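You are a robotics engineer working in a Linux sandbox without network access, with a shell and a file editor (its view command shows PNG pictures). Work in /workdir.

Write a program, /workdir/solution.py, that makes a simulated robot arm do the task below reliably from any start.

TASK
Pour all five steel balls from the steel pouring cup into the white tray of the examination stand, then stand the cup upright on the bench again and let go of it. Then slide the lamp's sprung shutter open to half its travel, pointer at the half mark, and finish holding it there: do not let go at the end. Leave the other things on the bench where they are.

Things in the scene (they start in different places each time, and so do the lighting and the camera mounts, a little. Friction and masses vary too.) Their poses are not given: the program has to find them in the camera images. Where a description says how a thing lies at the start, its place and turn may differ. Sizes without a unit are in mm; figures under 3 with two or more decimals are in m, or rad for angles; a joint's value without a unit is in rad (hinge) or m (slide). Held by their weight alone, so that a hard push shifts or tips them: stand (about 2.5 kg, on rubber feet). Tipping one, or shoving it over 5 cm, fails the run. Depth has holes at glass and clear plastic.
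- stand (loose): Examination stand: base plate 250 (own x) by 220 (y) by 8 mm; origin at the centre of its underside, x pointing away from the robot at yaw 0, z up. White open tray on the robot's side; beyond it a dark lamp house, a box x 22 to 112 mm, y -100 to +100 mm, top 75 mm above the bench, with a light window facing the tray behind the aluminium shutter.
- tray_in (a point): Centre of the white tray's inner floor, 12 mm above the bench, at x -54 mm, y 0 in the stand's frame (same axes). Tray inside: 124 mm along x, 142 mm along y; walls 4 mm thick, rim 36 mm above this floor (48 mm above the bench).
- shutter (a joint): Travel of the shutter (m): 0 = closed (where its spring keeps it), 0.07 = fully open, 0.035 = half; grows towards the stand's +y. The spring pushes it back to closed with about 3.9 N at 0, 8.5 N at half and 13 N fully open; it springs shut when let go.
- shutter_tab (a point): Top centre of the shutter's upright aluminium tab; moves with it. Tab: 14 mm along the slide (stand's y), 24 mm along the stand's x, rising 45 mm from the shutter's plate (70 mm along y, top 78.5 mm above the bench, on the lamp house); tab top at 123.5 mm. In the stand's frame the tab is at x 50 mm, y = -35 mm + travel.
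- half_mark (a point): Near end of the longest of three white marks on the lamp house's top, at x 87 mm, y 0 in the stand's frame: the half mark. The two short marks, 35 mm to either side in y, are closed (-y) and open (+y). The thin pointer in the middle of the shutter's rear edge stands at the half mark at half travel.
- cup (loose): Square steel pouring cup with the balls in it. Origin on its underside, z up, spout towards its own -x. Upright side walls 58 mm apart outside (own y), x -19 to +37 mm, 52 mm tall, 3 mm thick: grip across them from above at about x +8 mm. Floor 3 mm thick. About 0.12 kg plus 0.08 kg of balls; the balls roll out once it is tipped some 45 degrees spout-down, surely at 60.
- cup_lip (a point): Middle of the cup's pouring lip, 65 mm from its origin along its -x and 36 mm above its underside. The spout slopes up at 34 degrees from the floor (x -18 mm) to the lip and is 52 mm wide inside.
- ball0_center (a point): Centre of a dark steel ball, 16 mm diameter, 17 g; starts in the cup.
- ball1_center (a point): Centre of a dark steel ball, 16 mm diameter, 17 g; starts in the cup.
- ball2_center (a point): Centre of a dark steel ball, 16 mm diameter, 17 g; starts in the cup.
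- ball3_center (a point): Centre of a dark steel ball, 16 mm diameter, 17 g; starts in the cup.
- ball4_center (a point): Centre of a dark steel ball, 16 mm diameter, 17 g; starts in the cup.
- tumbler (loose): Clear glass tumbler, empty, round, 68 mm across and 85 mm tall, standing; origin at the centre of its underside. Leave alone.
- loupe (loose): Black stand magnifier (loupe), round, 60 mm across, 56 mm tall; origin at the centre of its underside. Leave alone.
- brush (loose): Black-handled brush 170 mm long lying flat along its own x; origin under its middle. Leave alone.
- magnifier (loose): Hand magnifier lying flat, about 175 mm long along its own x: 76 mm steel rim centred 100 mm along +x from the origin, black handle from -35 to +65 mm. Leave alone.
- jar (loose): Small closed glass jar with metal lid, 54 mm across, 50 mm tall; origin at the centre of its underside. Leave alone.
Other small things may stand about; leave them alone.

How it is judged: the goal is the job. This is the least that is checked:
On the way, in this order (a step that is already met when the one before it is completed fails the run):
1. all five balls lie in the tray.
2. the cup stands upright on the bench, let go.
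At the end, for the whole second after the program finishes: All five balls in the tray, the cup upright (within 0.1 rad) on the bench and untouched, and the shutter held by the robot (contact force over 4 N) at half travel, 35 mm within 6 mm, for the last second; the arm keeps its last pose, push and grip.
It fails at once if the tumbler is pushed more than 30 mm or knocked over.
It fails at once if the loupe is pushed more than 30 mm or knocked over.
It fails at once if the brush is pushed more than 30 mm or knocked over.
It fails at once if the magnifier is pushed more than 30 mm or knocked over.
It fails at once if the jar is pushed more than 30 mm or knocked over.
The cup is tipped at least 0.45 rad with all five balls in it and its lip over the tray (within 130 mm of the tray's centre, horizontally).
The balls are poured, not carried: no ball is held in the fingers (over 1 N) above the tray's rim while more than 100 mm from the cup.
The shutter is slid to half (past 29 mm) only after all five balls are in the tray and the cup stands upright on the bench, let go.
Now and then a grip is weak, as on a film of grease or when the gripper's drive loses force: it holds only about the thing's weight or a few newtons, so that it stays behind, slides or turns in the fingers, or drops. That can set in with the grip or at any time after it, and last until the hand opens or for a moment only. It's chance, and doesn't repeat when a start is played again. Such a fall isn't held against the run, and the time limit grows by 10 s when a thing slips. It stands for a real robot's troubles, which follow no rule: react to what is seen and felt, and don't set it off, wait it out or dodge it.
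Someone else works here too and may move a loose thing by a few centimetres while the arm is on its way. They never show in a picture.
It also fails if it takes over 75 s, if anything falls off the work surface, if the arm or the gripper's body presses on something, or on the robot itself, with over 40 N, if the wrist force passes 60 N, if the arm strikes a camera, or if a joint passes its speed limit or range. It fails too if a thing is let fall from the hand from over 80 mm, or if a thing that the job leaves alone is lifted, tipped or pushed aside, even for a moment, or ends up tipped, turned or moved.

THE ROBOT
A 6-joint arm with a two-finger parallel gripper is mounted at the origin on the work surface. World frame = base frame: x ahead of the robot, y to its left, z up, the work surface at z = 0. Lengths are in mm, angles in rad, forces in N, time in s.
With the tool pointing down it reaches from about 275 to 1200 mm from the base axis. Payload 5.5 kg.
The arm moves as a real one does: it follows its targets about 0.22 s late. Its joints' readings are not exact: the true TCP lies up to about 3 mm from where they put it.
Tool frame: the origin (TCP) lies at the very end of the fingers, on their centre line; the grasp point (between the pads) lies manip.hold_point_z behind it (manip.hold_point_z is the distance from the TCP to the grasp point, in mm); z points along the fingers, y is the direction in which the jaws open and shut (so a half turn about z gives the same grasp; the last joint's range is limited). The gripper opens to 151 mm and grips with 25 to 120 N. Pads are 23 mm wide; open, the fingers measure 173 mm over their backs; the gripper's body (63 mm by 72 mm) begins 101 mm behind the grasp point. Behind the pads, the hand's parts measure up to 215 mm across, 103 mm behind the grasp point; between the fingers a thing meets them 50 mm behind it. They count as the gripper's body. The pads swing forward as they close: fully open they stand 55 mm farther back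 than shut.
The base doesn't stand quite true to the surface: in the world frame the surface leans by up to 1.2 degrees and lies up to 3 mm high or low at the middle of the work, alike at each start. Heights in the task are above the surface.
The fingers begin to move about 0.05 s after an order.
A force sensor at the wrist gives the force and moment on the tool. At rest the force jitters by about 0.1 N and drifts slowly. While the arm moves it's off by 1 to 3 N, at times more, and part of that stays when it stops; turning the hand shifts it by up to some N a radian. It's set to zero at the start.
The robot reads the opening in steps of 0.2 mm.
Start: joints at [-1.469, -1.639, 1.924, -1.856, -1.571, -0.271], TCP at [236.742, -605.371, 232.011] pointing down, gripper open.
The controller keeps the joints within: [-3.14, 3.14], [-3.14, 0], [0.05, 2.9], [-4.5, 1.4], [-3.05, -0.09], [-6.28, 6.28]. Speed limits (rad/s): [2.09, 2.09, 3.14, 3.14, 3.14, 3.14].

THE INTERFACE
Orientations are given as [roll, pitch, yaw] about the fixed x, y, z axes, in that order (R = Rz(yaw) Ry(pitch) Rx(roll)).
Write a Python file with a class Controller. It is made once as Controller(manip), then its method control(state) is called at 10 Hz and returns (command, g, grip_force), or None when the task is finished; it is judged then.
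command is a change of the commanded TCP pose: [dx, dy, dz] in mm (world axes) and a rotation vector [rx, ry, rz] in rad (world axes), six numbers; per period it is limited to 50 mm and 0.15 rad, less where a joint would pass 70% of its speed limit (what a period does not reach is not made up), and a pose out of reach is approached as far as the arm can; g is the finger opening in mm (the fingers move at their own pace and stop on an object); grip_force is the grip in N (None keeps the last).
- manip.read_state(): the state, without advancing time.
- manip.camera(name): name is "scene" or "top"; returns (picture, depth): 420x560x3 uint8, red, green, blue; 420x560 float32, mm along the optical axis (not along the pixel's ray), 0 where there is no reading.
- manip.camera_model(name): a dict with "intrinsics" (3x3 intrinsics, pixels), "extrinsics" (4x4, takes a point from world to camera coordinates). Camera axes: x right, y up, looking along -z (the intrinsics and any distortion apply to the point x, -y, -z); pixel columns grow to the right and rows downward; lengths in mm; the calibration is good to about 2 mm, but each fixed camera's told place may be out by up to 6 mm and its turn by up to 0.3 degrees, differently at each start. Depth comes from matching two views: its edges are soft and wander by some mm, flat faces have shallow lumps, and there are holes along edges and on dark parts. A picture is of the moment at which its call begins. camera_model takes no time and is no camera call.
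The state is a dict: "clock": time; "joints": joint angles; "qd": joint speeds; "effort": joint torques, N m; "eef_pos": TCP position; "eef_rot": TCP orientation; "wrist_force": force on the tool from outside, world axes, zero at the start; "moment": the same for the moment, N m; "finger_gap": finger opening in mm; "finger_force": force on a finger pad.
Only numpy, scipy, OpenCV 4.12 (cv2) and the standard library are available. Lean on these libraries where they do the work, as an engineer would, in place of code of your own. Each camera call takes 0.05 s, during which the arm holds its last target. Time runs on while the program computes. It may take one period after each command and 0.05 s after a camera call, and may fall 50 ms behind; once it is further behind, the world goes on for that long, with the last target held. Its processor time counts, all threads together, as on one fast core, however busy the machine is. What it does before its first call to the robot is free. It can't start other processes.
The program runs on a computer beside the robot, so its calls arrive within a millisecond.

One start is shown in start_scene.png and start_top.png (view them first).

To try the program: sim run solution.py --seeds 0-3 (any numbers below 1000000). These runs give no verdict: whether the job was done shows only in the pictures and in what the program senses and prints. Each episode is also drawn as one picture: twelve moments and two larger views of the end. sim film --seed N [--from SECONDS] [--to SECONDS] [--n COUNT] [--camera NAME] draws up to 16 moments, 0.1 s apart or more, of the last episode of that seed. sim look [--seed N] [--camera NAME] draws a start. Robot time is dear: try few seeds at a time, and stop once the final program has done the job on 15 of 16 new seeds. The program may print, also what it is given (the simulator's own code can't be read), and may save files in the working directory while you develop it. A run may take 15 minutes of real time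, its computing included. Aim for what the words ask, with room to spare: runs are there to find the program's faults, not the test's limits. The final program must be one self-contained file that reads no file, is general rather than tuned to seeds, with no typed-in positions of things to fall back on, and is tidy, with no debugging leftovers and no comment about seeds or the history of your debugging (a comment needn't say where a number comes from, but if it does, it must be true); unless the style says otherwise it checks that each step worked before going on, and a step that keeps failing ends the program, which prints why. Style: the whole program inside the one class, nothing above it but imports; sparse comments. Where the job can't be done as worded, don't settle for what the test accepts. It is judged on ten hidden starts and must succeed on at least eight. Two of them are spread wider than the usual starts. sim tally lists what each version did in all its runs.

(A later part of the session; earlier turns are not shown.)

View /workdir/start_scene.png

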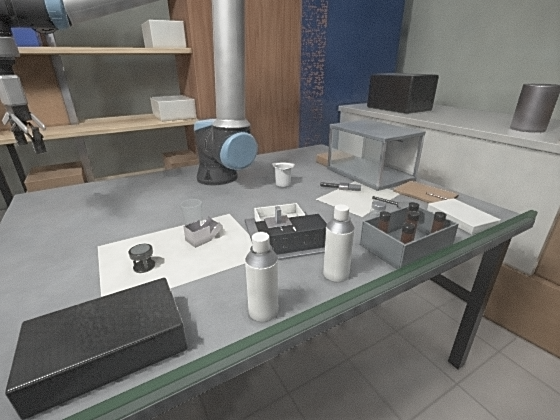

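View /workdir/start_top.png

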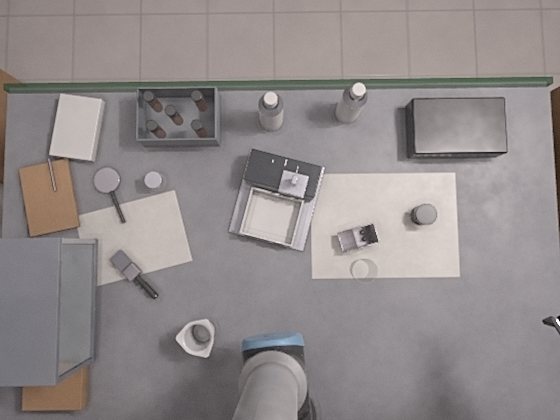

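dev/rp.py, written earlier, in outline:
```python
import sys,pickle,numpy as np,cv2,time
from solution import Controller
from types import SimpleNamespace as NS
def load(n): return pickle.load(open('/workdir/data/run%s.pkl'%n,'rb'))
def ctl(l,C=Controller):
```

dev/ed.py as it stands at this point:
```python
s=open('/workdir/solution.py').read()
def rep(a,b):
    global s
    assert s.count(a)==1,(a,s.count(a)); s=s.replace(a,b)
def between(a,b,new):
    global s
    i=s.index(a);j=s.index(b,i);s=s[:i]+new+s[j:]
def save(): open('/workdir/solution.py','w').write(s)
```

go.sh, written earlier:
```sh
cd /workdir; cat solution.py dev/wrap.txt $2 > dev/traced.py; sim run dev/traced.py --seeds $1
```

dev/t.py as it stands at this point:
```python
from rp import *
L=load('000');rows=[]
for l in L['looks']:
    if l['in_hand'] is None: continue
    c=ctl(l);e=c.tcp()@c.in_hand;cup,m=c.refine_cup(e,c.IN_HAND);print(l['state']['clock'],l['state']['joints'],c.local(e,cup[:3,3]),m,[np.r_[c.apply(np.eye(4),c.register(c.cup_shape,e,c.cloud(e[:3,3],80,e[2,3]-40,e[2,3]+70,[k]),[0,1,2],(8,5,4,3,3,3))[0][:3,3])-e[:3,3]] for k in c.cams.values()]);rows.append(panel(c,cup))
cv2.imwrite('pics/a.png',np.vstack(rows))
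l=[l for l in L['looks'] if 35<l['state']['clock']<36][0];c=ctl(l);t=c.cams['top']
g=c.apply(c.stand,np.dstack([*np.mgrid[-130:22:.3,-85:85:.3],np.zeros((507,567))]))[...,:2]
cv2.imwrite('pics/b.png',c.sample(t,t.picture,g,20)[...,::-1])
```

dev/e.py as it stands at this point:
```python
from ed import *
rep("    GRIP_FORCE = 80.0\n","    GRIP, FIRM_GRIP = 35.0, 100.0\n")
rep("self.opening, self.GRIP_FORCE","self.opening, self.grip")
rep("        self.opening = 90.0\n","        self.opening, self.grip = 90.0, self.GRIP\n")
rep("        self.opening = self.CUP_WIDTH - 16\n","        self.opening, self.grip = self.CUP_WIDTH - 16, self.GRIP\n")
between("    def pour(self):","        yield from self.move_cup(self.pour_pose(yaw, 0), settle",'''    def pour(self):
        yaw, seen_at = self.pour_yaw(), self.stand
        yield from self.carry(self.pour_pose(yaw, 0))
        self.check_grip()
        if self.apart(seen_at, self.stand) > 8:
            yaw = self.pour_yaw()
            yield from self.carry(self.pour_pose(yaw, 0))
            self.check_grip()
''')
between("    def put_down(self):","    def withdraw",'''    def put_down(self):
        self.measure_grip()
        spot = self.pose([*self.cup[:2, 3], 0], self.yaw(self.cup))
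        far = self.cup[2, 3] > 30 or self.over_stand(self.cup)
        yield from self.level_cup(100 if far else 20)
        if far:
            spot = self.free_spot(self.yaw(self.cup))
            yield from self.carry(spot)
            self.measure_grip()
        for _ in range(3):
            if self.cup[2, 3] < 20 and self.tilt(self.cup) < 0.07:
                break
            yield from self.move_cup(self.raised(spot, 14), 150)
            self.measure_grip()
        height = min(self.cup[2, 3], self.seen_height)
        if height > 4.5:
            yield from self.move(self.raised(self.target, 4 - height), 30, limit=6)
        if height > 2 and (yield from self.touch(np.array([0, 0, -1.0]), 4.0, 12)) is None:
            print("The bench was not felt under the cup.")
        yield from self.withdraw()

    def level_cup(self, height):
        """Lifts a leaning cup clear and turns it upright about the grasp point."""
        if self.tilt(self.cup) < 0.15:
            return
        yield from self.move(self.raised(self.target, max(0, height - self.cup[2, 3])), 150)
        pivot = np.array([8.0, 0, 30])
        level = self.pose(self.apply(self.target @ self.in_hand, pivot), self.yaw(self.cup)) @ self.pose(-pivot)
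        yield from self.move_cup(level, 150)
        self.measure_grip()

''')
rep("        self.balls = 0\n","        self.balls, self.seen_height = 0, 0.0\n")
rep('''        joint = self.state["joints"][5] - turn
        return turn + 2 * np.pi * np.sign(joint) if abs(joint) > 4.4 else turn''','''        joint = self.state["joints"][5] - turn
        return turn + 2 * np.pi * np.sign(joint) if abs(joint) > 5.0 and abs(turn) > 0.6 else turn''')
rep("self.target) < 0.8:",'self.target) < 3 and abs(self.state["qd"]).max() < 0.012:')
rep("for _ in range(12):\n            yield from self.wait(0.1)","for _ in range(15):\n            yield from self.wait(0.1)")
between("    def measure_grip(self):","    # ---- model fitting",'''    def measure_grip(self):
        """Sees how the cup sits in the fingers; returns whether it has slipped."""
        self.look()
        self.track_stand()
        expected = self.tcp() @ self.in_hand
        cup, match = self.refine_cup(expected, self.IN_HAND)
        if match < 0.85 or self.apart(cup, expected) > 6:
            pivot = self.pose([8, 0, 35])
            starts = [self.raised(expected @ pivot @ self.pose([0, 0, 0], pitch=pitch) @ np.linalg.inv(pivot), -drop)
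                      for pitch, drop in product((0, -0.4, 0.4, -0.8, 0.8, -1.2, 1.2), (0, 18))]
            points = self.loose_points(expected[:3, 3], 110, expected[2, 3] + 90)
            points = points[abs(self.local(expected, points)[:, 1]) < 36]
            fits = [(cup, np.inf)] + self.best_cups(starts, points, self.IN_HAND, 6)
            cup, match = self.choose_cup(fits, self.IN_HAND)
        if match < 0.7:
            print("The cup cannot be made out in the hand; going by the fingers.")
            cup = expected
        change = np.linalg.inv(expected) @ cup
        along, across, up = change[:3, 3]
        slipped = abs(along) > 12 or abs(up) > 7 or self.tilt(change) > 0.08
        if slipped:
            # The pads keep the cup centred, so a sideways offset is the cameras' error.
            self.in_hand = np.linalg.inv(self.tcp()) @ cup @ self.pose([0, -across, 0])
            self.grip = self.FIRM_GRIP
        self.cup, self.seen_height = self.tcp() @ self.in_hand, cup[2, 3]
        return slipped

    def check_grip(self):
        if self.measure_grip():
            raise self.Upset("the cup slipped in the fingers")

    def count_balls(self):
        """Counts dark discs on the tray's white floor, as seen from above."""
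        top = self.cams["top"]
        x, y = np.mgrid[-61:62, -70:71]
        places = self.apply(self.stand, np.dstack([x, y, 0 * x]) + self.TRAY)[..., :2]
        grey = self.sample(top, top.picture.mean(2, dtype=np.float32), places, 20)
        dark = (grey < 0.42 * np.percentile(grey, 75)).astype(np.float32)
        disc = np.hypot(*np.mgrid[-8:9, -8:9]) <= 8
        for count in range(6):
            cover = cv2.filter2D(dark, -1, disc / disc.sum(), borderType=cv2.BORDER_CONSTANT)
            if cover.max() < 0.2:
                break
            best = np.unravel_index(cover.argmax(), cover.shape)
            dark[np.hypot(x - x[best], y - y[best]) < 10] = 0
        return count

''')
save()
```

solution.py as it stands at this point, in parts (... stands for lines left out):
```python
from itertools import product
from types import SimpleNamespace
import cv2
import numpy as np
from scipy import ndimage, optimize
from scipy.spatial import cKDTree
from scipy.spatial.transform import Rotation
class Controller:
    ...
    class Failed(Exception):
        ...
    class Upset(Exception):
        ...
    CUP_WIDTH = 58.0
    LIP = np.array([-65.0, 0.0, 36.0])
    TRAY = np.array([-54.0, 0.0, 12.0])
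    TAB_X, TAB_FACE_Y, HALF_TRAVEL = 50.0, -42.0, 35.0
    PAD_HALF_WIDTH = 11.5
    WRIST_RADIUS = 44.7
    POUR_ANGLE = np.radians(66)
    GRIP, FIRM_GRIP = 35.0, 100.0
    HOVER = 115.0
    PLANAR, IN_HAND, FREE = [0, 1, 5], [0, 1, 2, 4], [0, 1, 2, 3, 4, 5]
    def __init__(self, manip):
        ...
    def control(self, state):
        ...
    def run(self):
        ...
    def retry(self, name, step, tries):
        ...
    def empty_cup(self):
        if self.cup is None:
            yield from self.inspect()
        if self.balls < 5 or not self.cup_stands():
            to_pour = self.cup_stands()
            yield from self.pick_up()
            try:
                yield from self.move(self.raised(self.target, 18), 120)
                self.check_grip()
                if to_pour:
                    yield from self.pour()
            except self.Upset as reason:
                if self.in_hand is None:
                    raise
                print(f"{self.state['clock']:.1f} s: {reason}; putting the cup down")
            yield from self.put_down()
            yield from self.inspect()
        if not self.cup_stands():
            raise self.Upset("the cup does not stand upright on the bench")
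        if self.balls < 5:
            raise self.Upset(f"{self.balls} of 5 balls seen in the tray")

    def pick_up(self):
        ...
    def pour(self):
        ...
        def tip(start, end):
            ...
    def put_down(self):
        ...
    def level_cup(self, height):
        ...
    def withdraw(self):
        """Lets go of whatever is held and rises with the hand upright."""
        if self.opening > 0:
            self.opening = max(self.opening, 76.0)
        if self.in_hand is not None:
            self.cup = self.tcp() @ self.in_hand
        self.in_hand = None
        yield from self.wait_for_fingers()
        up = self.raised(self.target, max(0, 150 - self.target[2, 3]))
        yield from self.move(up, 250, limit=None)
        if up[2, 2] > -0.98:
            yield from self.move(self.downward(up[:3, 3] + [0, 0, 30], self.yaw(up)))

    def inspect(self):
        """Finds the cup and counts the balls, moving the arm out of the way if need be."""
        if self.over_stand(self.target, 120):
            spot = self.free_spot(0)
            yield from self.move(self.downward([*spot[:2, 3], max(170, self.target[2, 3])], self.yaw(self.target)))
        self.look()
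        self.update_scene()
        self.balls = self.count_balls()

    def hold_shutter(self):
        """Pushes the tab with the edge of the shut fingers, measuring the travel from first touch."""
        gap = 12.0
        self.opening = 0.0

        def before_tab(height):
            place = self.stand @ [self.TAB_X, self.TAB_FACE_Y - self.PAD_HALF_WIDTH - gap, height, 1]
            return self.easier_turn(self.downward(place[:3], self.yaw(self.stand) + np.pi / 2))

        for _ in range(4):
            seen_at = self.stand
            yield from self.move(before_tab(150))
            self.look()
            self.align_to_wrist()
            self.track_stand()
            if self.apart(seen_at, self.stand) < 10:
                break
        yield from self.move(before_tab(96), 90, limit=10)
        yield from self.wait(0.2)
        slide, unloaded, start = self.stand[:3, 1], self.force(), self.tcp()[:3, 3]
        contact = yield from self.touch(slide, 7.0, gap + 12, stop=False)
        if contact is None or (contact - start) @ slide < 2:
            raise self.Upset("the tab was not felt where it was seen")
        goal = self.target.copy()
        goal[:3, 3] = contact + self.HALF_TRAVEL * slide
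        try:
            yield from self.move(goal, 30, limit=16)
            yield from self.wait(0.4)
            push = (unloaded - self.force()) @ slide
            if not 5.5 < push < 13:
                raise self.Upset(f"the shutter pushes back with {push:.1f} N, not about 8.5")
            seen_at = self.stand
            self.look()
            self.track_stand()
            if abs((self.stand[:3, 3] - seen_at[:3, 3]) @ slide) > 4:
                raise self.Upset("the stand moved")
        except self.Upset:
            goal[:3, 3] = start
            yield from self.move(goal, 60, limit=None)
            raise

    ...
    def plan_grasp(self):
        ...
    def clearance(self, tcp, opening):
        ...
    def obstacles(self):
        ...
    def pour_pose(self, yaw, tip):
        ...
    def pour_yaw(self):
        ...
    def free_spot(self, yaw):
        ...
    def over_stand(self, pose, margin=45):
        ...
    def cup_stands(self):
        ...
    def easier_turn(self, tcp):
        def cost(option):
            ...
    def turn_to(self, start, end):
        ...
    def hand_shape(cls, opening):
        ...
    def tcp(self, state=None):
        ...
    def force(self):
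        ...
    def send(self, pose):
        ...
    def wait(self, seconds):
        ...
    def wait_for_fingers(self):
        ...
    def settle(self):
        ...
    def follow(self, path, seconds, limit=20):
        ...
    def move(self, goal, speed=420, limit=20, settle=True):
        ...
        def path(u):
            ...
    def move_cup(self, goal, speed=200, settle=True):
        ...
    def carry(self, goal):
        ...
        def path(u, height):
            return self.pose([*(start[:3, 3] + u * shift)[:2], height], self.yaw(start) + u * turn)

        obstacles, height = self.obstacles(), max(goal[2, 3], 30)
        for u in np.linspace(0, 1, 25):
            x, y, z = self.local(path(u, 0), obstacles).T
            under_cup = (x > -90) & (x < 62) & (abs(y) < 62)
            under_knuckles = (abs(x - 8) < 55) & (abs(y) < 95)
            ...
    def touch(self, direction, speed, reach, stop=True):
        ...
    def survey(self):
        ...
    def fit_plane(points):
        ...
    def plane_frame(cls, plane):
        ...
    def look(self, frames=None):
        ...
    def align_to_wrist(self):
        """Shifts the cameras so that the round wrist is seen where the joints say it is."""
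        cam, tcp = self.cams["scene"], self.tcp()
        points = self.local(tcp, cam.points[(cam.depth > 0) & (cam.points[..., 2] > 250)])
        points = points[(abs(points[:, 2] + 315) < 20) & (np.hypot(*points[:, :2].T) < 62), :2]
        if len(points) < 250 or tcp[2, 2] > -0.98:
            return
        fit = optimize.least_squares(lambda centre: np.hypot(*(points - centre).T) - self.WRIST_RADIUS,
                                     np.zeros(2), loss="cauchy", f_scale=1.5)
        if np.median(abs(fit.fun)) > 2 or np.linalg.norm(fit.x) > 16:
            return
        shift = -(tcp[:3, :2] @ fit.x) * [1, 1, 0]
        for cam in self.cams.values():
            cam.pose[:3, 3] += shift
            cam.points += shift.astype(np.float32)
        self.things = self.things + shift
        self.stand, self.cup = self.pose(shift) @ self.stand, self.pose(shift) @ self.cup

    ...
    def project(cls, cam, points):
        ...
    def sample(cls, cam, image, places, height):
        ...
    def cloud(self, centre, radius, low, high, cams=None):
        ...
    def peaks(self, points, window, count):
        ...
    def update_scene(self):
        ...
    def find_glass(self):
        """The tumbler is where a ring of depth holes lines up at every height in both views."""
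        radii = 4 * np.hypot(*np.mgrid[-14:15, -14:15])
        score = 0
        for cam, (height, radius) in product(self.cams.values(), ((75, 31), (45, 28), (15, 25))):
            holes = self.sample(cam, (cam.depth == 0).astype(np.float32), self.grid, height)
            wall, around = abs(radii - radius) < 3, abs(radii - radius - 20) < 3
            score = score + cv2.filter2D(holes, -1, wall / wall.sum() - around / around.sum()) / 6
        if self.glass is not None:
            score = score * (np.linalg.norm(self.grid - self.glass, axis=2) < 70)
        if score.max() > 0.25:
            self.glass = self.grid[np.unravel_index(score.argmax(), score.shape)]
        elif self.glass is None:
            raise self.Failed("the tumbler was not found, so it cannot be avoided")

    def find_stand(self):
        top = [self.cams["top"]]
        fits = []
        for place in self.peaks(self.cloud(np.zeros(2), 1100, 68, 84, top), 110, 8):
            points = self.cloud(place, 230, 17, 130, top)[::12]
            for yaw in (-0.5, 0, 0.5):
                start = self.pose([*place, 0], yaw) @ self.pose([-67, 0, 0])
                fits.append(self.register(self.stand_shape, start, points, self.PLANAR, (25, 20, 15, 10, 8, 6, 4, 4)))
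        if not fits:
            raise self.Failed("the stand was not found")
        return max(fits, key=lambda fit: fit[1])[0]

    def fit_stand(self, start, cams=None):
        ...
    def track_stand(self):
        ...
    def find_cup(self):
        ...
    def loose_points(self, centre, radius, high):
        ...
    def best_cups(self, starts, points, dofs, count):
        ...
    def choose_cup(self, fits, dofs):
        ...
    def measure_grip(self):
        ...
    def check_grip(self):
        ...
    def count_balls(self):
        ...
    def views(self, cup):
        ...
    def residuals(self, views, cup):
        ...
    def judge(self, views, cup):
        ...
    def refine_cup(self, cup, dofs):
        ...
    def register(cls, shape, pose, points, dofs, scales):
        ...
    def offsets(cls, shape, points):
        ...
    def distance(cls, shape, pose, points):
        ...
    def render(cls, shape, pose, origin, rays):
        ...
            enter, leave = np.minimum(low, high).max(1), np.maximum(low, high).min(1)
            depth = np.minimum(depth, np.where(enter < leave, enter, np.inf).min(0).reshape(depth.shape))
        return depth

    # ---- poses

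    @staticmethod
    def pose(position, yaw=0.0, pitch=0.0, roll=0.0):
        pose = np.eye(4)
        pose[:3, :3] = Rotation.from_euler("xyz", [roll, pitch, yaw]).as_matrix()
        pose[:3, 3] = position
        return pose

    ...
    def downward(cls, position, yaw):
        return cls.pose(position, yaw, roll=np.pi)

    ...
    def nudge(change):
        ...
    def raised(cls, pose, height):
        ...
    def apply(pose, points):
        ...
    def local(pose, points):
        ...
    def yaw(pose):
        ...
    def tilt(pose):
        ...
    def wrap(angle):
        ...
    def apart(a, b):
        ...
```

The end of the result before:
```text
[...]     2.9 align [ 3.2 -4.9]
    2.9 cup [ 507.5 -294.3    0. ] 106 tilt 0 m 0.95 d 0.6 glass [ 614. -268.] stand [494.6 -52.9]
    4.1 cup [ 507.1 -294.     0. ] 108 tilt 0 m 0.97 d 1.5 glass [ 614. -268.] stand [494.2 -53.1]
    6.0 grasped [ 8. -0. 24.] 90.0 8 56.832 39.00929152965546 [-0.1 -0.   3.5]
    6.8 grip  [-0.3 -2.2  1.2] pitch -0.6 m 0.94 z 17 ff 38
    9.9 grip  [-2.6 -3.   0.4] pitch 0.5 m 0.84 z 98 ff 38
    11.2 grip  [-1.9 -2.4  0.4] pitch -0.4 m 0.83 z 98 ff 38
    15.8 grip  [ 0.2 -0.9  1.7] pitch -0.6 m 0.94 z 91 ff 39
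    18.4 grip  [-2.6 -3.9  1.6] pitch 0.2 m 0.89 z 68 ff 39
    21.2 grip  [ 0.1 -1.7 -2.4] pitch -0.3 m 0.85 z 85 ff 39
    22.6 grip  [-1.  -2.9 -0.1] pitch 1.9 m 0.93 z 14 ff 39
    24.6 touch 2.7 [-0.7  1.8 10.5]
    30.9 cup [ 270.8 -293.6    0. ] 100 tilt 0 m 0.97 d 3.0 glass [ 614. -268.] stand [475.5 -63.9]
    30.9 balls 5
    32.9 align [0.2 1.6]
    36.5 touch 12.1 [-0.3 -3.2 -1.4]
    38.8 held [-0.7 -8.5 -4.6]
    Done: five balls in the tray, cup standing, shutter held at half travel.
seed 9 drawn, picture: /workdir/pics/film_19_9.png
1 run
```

```bash
cd /workdir; sim film --seed 0 --from 12 --to 16 --n 12 --camera top; sim film --seed 9 --from 4 --to 8.5 --n 8 --camera scene
cat > dev/end.py <<'E'
from rp import *
rows=[]
for n in sys.argv[1:]:
    L=load(n);ims=[]
    l=[l for l in L['looks'] if 'count' in l][-1]
    c=ctl(l);c.stand=l['count'][1];t=c.cams['top']
    g=c.apply(c.stand,np.dstack([*np.mgrid[-130:20:.75,-85:85:.75],np.zeros((200,227))]))[...,:2]
    im=np.ascontiguousarray(c.sample(t,t.picture,g,20)[...,::-1]);cv2.putText(im,'%s:%d'%(n,c.count_balls()),(2,14),0,.5,(0,0,255));ims.append(im)
    c=ctl(L['looks'][-1]);t=c.cams['scene']
    g=c.apply(c.stand,np.dstack([*np.mgrid[12:122:.55,-100:100:.55],np.zeros((200,364))]))[...,:2]
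    im=np.ascontiguousarray(c.sample(t,t.picture,g,77)[...,::-1])
    for y in(-35,0,35):cv2.line(im,(int((y+100)/.55),190),(int((y+100)/.55),200),(0,0,255))
    ims.append(im);rows.append(np.hstack(ims))
while len(rows)%3:rows.append(rows[0]*0)
cv2.imwrite('pics/a.png',np.vstack([np.hstack(rows[i:i+3]) for i in range(0,len(rows),3)]))
E
python3 dev/end.py 148 38094 63067 33364; ls -t pics | head -4
```

View /workdir/pics/a.png

```text
picture: /workdir/pics/part_0_0.png
picture: /workdir/pics/part_1_9.png
a.png
part_1_9.png
part_0_0.png
film_19_9.png
```

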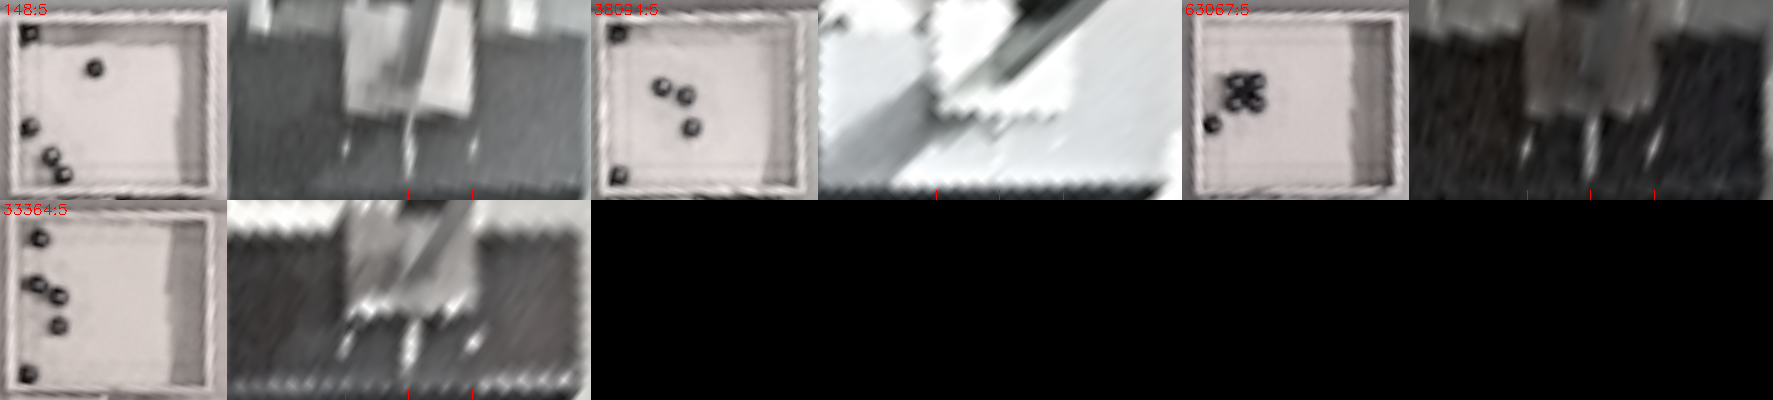

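View /workdir/pics/part_0_0.png

View /workdir/pics/part_1_9.png

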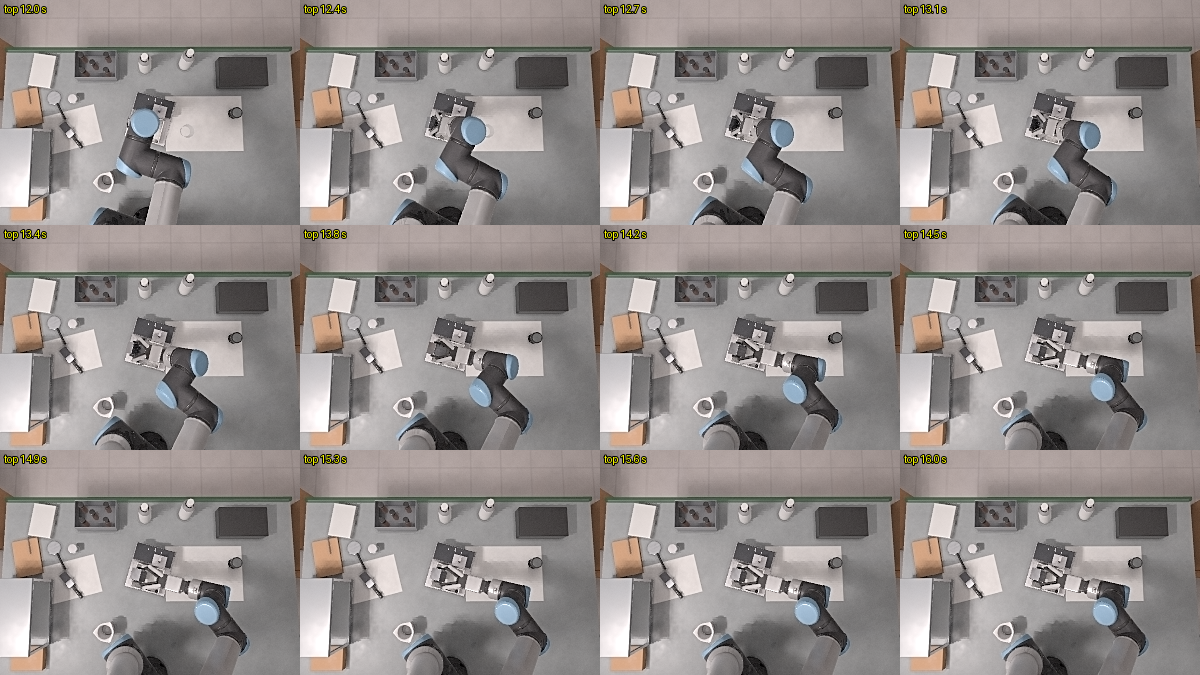

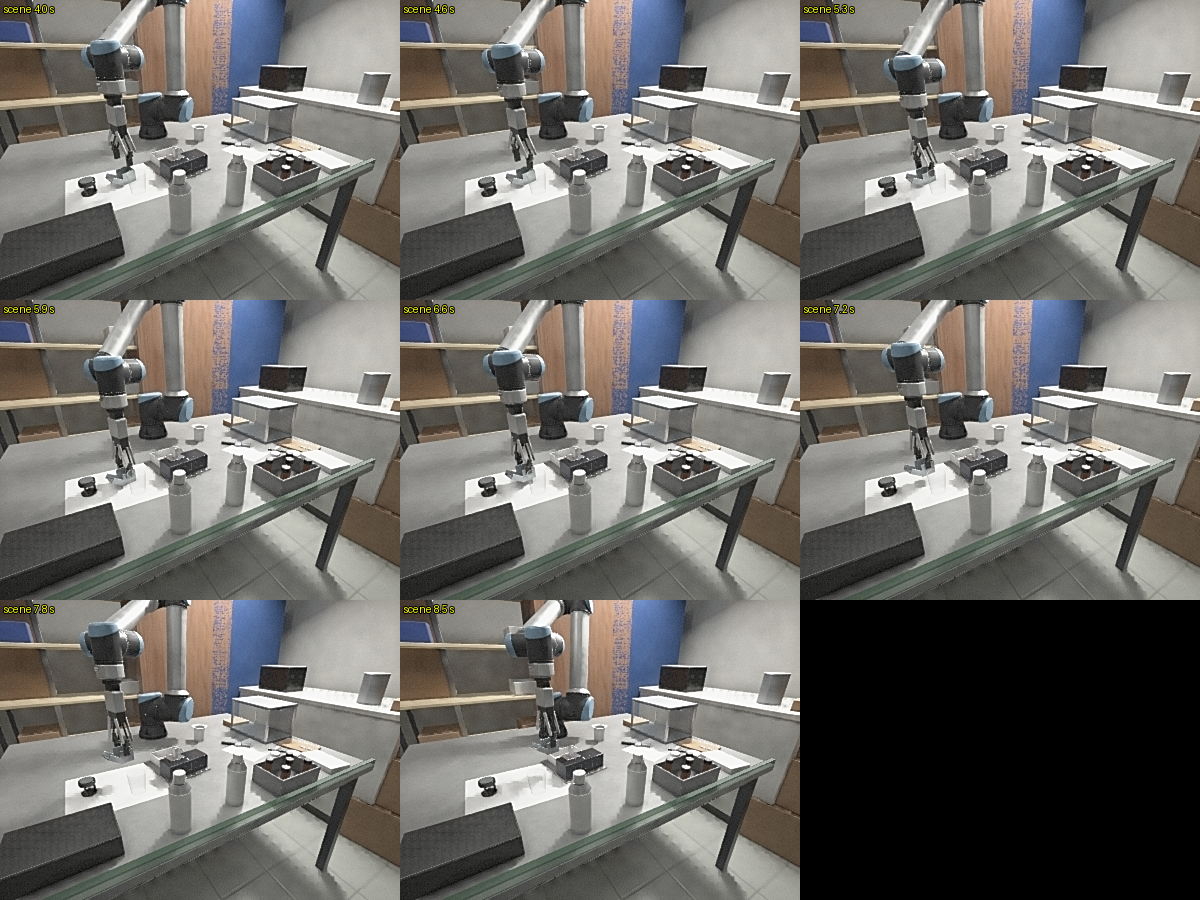

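```bash
cd /workdir; cat > dev/e.py <<'E'
from ed import *
rep("return cls.pose(position, yaw, roll=np.pi)","return cls.pose(position, yaw, np.pi)")
rep("pitch=0.0, roll=0.0):","pitch=0.0):")
rep("[roll, pitch, yaw]","[0, pitch, yaw]")
between("    def inspect(self):","    def hold_shutter",'''    def inspect(self):
        """Finds the cup and counts the balls, moving the arm out of the way if need be."""
        self.look()
        top = self.cams["top"]
        if self.tray_view(top.robot.astype(np.float32)).mean() > 0.01:
            spot = self.free_spot(0)[:2, 3] - [0, 60]
            yield from self.move(self.downward([*spot, max(170, self.target[2, 3])], self.yaw(self.target)))
            self.look()
        self.update_scene()
        self.balls = self.count_balls()

''')
between("    def count_balls(self):","        dark = (grey",'''    def tray_view(self, image):
        """An overhead image resampled over the tray's floor, one pixel to the millimetre."""
        x, y = np.mgrid[-61:62, -70:71]
        places = self.apply(self.stand, np.dstack([x, y, 0 * x]) + self.TRAY)[..., :2]
        return self.sample(self.cams["top"], image, places, 20)

    def count_balls(self):
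        """Counts dark discs on the tray's white floor."""
        grey = self.tray_view(self.cams["top"].picture.mean(2, dtype=np.float32))
''')
rep('''            best = np.unravel_index(cover.argmax(), cover.shape)
            dark[np.hypot(x - x[best], y - y[best]) < 10] = 0
''','''            cv2.circle(dark, cv2.minMaxLoc(cover)[3], 10, 0, -1)
''')
rep('''        if self.cup is None:
            yield from self.inspect()
''','')
between("        if self.glass is not None:\n            score","    def find_stand",'''        if self.glass is not None:
            score = score * (np.linalg.norm(self.grid - self.glass, axis=2) < 70)
        place = self.grid[np.unravel_index(score.argmax(), score.shape)]
        if self.glass is None and score.max() < 0.25:
            raise self.Failed("the tumbler was not found, so it cannot be avoided")
        # One view alone is less exact, so it only counts when the tumbler has plainly moved.
        if self.glass is None or score.max() > 0.55 or (score.max() > 0.25 and np.linalg.norm(place - self.glass) > 20):
            self.glass = place

''')
rep("self.things = self.things + shift","self.things, self.glass = self.things + shift, self.glass + shift[:2]")
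rep("(x > -90) & (x < 62) & (abs(y) < 62)","(x > -105) & (x < 77) & (abs(y) < 69)")
rep("(abs(x - 8) < 55) & (abs(y) < 95)","(abs(x - 8) < 62) & (abs(y) < 102)")
rep("self.tilt(change) > 0.08","self.tilt(change) > 0.12")
rep("        self.cup, self.seen_height = self.tcp() @ self.in_hand, cup[2, 3]\n","        self.cup = self.tcp() @ self.in_hand\n        self.seen_height = min(self.apply(cup, np.array([[-19.0, 0, 0], [37, 0, 0], self.LIP]))[:, 2])\n")
save()
E
python3 dev/e.py; bash dev/go.sh 4-8 > o1.txt;  bash dev/go.sh 10-13 >> o1.txt; grep -v -e align -e drawn o1.txt | cut -c1-220
```

```text
seed 4: ran (37.84 s, 0.74 s of it while the program computed)
  peaks (forces smoothed over 0.04 s; joint_speed as a share of its limit): {'wrist_N': 10.02, 'joint_speed': 0.41}
  printed:
    run 60482
    0.6 cup [ 509.6 -309.6    0. ] -68 tilt 0 m 0.98 d False glass [ 546. -412.] stand [556.7 210.9]
    2.7 cup [ 514.5 -312.9    0. ] -65 tilt 0 m 0.96 d 2.8 glass [ 550.5 -416. ] stand [561.2 207.3]
    4.0 cup [ 515.  -312.9    0. ] -66 tilt 0 m 0.94 d 0.9 glass [ 550.5 -416. ] stand [561.2 207.8]
    5.8 grasped [ 8. -0. 12.] 90.0 11 57.792 37.25954130968603 [-0.2  0.3  5.8]
    6.6 grip  [ 0.6 -0.9  0.4] pitch -1.0 m 0.96 z 17 ff 37
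    11.6 grip  [-4.3 -1.2  1.3] pitch -3.8 m 0.93 z 159 ff 37
    16.6 grip  [-3.1  0.2  2.2] pitch 0.4 m 0.91 z 91 ff 37
    19.2 grip  [-7.4 -2.6  1.4] pitch -0.6 m 0.92 z 68 ff 37
    23.0 grip  [-5.3 -0.6 -1.6] pitch 2.1 m 0.85 z 93 ff 37
    24.4 grip  [-4.5 -0.1 -1.5] pitch 1.2 m 0.95 z 14 ff 37
    26.7 touch 5.3 [-0.6  1.3  6.9]
    28.5 cup [ 367.3 -179.1    0. ] 75 tilt 0 m 0.98 d 5.0 glass [ 550. -416.] stand [561.2 206.7]
    28.5 balls 5
    34.1 touch 12.0 [-0.7 -4.1  0.9]
    36.4 held [-0.7 -8.2  1.9]
    Done: five balls in the tray, cup standing, shutter held at half travel.
seed 5: ran (37.81 s, 0.71 s of it while the program computed)
  peaks (forces smoothed over 0.04 s; joint_speed as a share of its limit): {'wrist_N': 8.64, 'joint_speed': 0.34}
  printed:
    run 51801
    0.6 cup [ 561.7 -137.3    0. ] -2 tilt 0 m 0.97 d False glass [ 430. -280.] stand [524.4 193. ]
    3.4 cup [ 566.9 -141.5    0. ] -1 tilt 0 m 0.99 d 2.4 glass [ 433.2 -283. ] stand [528.  190.2]
    4.6 cup [ 566.5 -141.2    0. ] 0 tilt 0 m 0.98 d 1.7 glass [ 433.2 -283. ] stand [527.5 190.7]
    6.4 grasped [8. 0. 6.] 90.0 26 57.408 38.41801106929779 [-0.5 -0.3  3.7]
    7.2 grip  [ 0.2 -4.2  0.3] pitch -0.3 m 0.96 z 17 ff 38
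    11.1 grip  [-4.8 -0.9 -0.7] pitch 0.1 m 0.91 z 143 ff 38
    16.1 grip  [-1.3 -0.   1. ] pitch 0.1 m 0.90 z 91 ff 38
    18.7 grip  [-2.7 -2.2  0.3] pitch -2.4 m 0.96 z 68 ff 38
    22.6 grip  [-2.5 -2.3  1.3] pitch -0.3 m 0.85 z 143 ff 38
    24.4 grip  [-3.4 -2.2  0.7] pitch 1.2 m 0.93 z 14 ff 38
    26.5 touch 4.4 [-0.6 -0.2  4.6]
    28.3 cup [ 690.9 -189.5    0. ] 83 tilt 0 m 0.99 d 3.4 glass [ 434. -280.] stand [527.6 190.2]
    28.3 balls 5
    34.0 touch 12.7 [-0.6 -4.9  0.8]
    36.4 held [ 0.7 -9.1  0.2]
    Done: five balls in the tray, cup standing, shutter held at half travel.
seed 6: ran (37.55 s, 0.75 s of it while the program computed)
  peaks (forces smoothed over 0.04 s; joint_speed as a share of its limit): {'wrist_N': 8.73, 'joint_speed': 0.33}
  printed:
    run 62459
    0.6 cup [ 504.9 -319.8    0. ] 102 tilt 0 m 0.96 d False glass [ 646. -480.] stand [473.9  18.4]
    2.8 cup [ 506.1 -323.7    0. ] 102 tilt 0 m 0.97 d 0.6 glass [ 646. -484.] stand [475.1  14.1]
    4.0 cup [ 506.4 -324.3    0. ] 103 tilt 0 m 0.97 d 1.0 glass [ 646. -484.] stand [475.   14.5]
    5.9 grasped [ 8. -0. 12.] 82.0 11 57.216 38.53036344051361 [-0.3  0.1  3.7]
    6.8 grip  [1.1 0.3 0.8] pitch -0.5 m 0.96 z 17 ff 38
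    11.0 grip  [ 0.3  0.3 -2.9] pitch -0.1 m 0.89 z 171 ff 38
    16.1 grip  [3.  1.9 1. ] pitch 0.2 m 0.91 z 91 ff 38
    18.7 grip  [-2.7  0.8 -2.8] pitch 3.2 m 0.86 z 68 ff 38
    22.2 grip  [ 0.8  0.3 -0.3] pitch -0.8 m 0.81 z 143 ff 38
    24.0 grip  [ 0.5 -1.3  1.4] pitch -0.6 m 0.89 z 14 ff 38
    26.2 touch 4.7 [-1.2  0.6  8.3]
    28.0 cup [ 679.5 -197.3    0. ] 86 tilt 0 m 0.97 d 1.3 glass [ 646. -484.] stand [475.   14.2]
    28.0 balls 5
    33.8 touch 14.8 [-0.3 -4.3 -0.9]
    36.1 held [-0.5 -8.7 -1.2]
    Done: five balls in the tray, cup standing, shutter held at half travel.
seed 7: ran (36.43 s, 0.72 s of it while the program computed)
  peaks (forces smoothed over 0.04 s; joint_speed as a share of its limit): {'wrist_N': 9.61, 'joint_speed': 0.44}
  printed:
    run 58683
    0.6 cup [ 428.  -335.3    0. ] -20 tilt 0 m 0.99 d False glass [ 646. -232.] stand [561.9  85.6]
    2.7 cup [ 432.8 -337.4    0. ] -19 tilt 0 m 0.97 d 1.8 glass [ 650. -236.] stand [566.8  82.3]
    3.9 cup [ 432.5 -337.7    0. ] -21 tilt 0 m 0.97 d 2.3 glass [ 650. -236.] stand [567.3  82.7]
    5.7 grasped [8. 0. 6.] 90.0 11 57.6 37.24172272683063 [-0.3 -0.1  5.3]
    6.5 grip  [ 0.8 -0.5  0.6] pitch -0.9 m 0.91 z 17 ff 37
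    10.6 grip  [-3.6 -0.9  1.3] pitch -2.3 m 0.89 z 98 ff 37
    15.3 grip  [-3.4 -2.1 -2. ] pitch 0.9 m 0.86 z 91 ff 37
    17.9 grip  [-3.4 -3.3  0.3] pitch -2.2 m 0.89 z 68 ff 37
    21.5 grip  [-3.4 -3.5 -1.4] pitch 1.4 m 0.85 z 84 ff 37
    22.9 grip  [-4.3 -2.8 -0.1] pitch 2.3 m 0.91 z 14 ff 37
    25.1 touch 4.4 [-1.2  1.6 10.2]
    26.9 cup [ 285.6 -285.     0. ] 81 tilt 0 m 0.98 d 3.5 glass [ 650. -236.] stand [567.5  83. ]
    26.9 balls 5
    32.7 touch 11.3 [-1.4 -4.4 -0.1]
    35.0 held [-1.  -9.  -0.3]
    Done: five balls in the tray, cup standing, shutter held at half travel.
seed 8: ran (4.92 s, 0.62 s of it while the program computed)
  peaks (forces smoothed over 0.04 s; joint_speed as a share of its limit): {'wrist_N': 0.93, 'joint_speed': 0.5}
  printed:
    run 12332
    0.6 cup [ 501.5 -238.3    0. ] -155 tilt 0 m 0.97 d False glass [ 458. -468.] stand [589.4 148.6]
    3.5 cup [ 500.9 -239.7    0. ] -158 tilt 0 m 0.96 d 3.1 glass [ 458.1 -470. ] stand [589.  145.7]
    Stopped: there is no room for the fingers beside the cup
5 run
seed 10: ran (37.31 s, 0.81 s of it while the program computed)
  peaks (forces smoothed over 0.04 s; joint_speed as a share of its limit): {'wrist_N': 8.78, 'joint_speed': 0.3}
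  printed:
    run 39973
    0.6 cup [ 612.2 -278.5    0. ] -57 tilt 0 m 0.99 d False glass [ 522. -392.] stand [559.7  64.7]
    3.2 cup [ 613.2 -282.2    0. ] -58 tilt 0 m 0.99 d 1.3 glass [ 524.1 -395.8] stand [562.5  60.1]
    4.4 cup [ 614.6 -282.4    0. ] -57 tilt 0 m 0.97 d 1.5 glass [ 524.1 -395.8] stand [562.8  60.8]
    6.2 grasped [8. 0. 6.] 90.0 27 57.408 38.19865822792053 [-0.3  0.1  3.9]
    7.0 grip  [0.6 1.  1.5] pitch -0.7 m 0.96 z 17 ff 38
    11.7 grip  [-1.   0.   3.6] pitch -4.0 m 0.87 z 161 ff 38
    16.8 grip  [-2.9 -1.4 -0.6] pitch 1.7 m 0.93 z 91 ff 37
    19.4 grip  [-2.1 -1.   0.9] pitch -1.0 m 0.92 z 68 ff 37
    22.5 grip  [-3.5 -2.9 -0.2] pitch 2.0 m 0.76 z 143 ff 37
    24.3 grip  [-0.6 -2.4  1.6] pitch -2.5 m 0.90 z 14 ff 37
    26.4 touch 3.6 [-1.   0.5  7.4]
    28.2 cup [ 585.1 -178.1    0. ] 77 tilt 0 m 0.99 d 4.0 glass [ 526. -396.] stand [562.5  61.1]
    28.2 balls 5
    33.5 touch 12.7 [-0.9 -4.3 -0.1]
    35.9 held [-1.5 -9.   0.2]
    Done: five balls in the tray, cup standing, shutter held at half travel.
seed 11: stopped at 60.59 s: the program stopped with an error, or used up its computing time (60.59 s, 1.09 s of it while the program computed)
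  peaks (forces smoothed over 0.04 s; joint_speed as a share of its limit): {'wrist_N': 10.86, 'joint_speed': 0.46}
  printed:
    Traceback (most recent call last):
      File "/workdir/dev/traced.py", line 899, in control
        if r is None: s.look(); s.dump()
                                ~~~~~~^^
      File "/workdir/dev/traced.py", line 894, in dump
        _pk.dump(s.L,open('/workdir/data/run%03d.pkl'%s.id,'wb'))
        ~~~~~~~~^^^^^^^^^^^^^^^^^^^^^^^^^^^^^^^^^^^^^^^^^^^^^^^^^
    OSError: [Errno 27] File too large
    run 49700
    0.6 cup [ 449.8 -507.6    0. ] -152 tilt 0 m 0.97 d False glass [ 410. -268.] stand [428.1 173.4]
    3.4 cup [ 453.7 -509.     0. ] -151 tilt 0 m 0.98 d 1.1 glass [ 414. -272.] stand [431.6 171.5]
    4.7 cup [ 452.7 -510.1    0. ] -152 tilt 0 m 0.96 d 1.6 glass [ 414. -272.] stand [431.4 171.1]
    6.5 grasped [8. 0. 6.] 90.0 39 57.408 38.41834545135498 [-0.2  0.2  4. ]
    7.3 grip  [-0.2  0.  -1.8] pitch -1.0 m 0.96 z 17 ff 45
    13.1 grip SLIP [-5.3 -0.5  3.8] pitch -11.1 m 0.92 z 147 ff 45
    13.0 s: the cup slipped in the fingers; putting the cup down
    13.2 grip  [-0.9  0.3 -2.3] pitch 1.3 m 0.88 z 147 ff 45
    14.6 grip  [-3.8  0.  -4.8] pitch 4.3 m 0.87 z 148 ff 110
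    18.2 grip SLIP [-6.4 -0.3 -7. ] pitch 10.2 m 0.80 z 141 ff 110
    20.0 grip  [0.8 0.4 1.2] pitch -0.4 m 0.96 z 14 ff 110
    22.3 touch 4.3 [-0.4  2.2  7.5]
    24.2 cup [ 248.3 -304.2    0. ] 76 tilt 0 m 0.98 d 3.0 glass [ 414. -272.] stand [431.6 172.4]
    24.2 balls 0
    24.1 s, pouring and standing the cup down: 0 of 5 balls seen in the tray
    25.8 cup [ 248. -303.    0.] 75 tilt 0 m 0.98 d 1.9 glass [ 414. -268.] stand [431.9 173.7]
    27.0 cup [ 247.4 -303.6    0. ] 76 tilt 0 m 0.95 d 1.6 glass [ 414. -268.] stand [431.7 172.6]
    28.9 grasped [16. -0.  6.] 90.0 13 57.408 38.21460485458374 [0.2 0.4 4. ]
    29.8 grip  [-0.8  1.5  0.1] pitch 0.0 m 0.96 z 17 ff 38
    34.2 grip  [-0.5 -0.8  1. ] pitch -2.4 m 0.92 z 98 ff 38
    38.9 grip  [0.2 2.7 0.5] pitch 0.0 m 0.92 z 91 ff 38
    41.5 grip  [ 0.1 -0.8 -0.3] pitch -1.9 m 0.94 z 68 ff 38
    46.3 grip  [1.1 1.6 0.2] pitch -0.1 m 0.90 z 143 ff 38
    48.1 grip  [0.7 2.1 0.9] pitch 0.4 m 0.97 z 14 ff 38
    50.5 touch 4.7 [-1.4  2.2 11.3]
    52.3 cup [ 522.5 -389.9    0. ] 75 tilt 0 m 0.99 d 2.8 glass [ 414. -268.] stand [431.9 173.1]
    52.3 balls 5
    58.1 touch 9.9 [-1.4 -3.8  0.9]
    60.5 held [-0.5 -8.4  1.8]
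    Done: five balls in the tray, cup standing, shutter held at half travel.
seed 12: ran (4.99 s, 0.69 s of it while the program computed)
  peaks (forces smoothed over 0.04 s; joint_speed as a share of its limit): {'wrist_N': 0.54, 'joint_speed': 0.4}
  printed:
    run 38448
    0.6 cup [ 353.1 -364.2    0. ] -159 tilt 0 m 1.00 d False glass [ 522. -404.] stand [567.4  59. ]
    3.5 cup [ 353.5 -371.7    0. ] -159 tilt 0 m 0.97 d 1.1 glass [ 522. -412.] stand [567.4  52.8]
    Stopped: there is no room for the fingers beside the cup
seed 13: ran (36.17 s, 0.87 s of it while the program computed)
  peaks (forces smoothed over 0.04 s; joint_speed as a share of its limit): {'wrist_N': 9.67, 'joint_speed': 0.29}; upsets: ['stand was moved 32 mm at 8.8 s']
  printed:
    run 45511
    0.6 cup [ 463.  -307.8    0. ] -18 tilt 0 m 0.98 d False glass [ 598. -236.] stand [579.2  24.4]
    2.7 cup [ 466.3 -311.6    0. ] -17 tilt 0 m 0.97 d 1.7 glass [ 602. -240.] stand [582.5  18.8]
    4.0 cup [ 465.6 -312.     0. ] -16 tilt 0 m 0.95 d 1.0 glass [ 602. -240.] stand [582.4  18.6]
    5.8 grasped [16.  0.  6.] 90.0 14 57.6 37.25928921683618 [0.2 0.  5.2]
    6.6 grip  [ 1.6 -2.2  0.5] pitch -1.3 m 0.94 z 17 ff 37
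    10.6 grip  [-6.8 -1.5  0.9] pitch 1.7 m 0.90 z 143 ff 37
    11.8 grip  [-3.9 -2.3  0.8] pitch -2.6 m 0.92 z 143 ff 37
    16.8 grip  [-0.7 -1.2 -1.1] pitch -0.8 m 0.91 z 91 ff 37
    19.5 grip  [-5.5 -3.7 -0.7] pitch -0.1 m 0.91 z 68 ff 37
    21.9 grip  [-4.  -3.7 -1. ] pitch -0.2 m 0.88 z 68 ff 37
    23.1 grip  [-4.9 -4.  -0.7] pitch 1.6 m 0.92 z 14 ff 37
    25.3 touch 4.4 [-1.   1.9 10.2]
    27.1 cup [ 394.2 -224.4    0. ] 81 tilt 0 m 0.96 d 3.9 glass [ 602. -240.] stand [564.6  -8.3]
    27.1 balls 5
    32.5 touch 11.3 [-0.  -4.6 -0.7]
    34.8 held [ 0.  -8.6 -1.1]
    Done: five balls in the tray, cup standing, shutter held at half travel.
4 run
```

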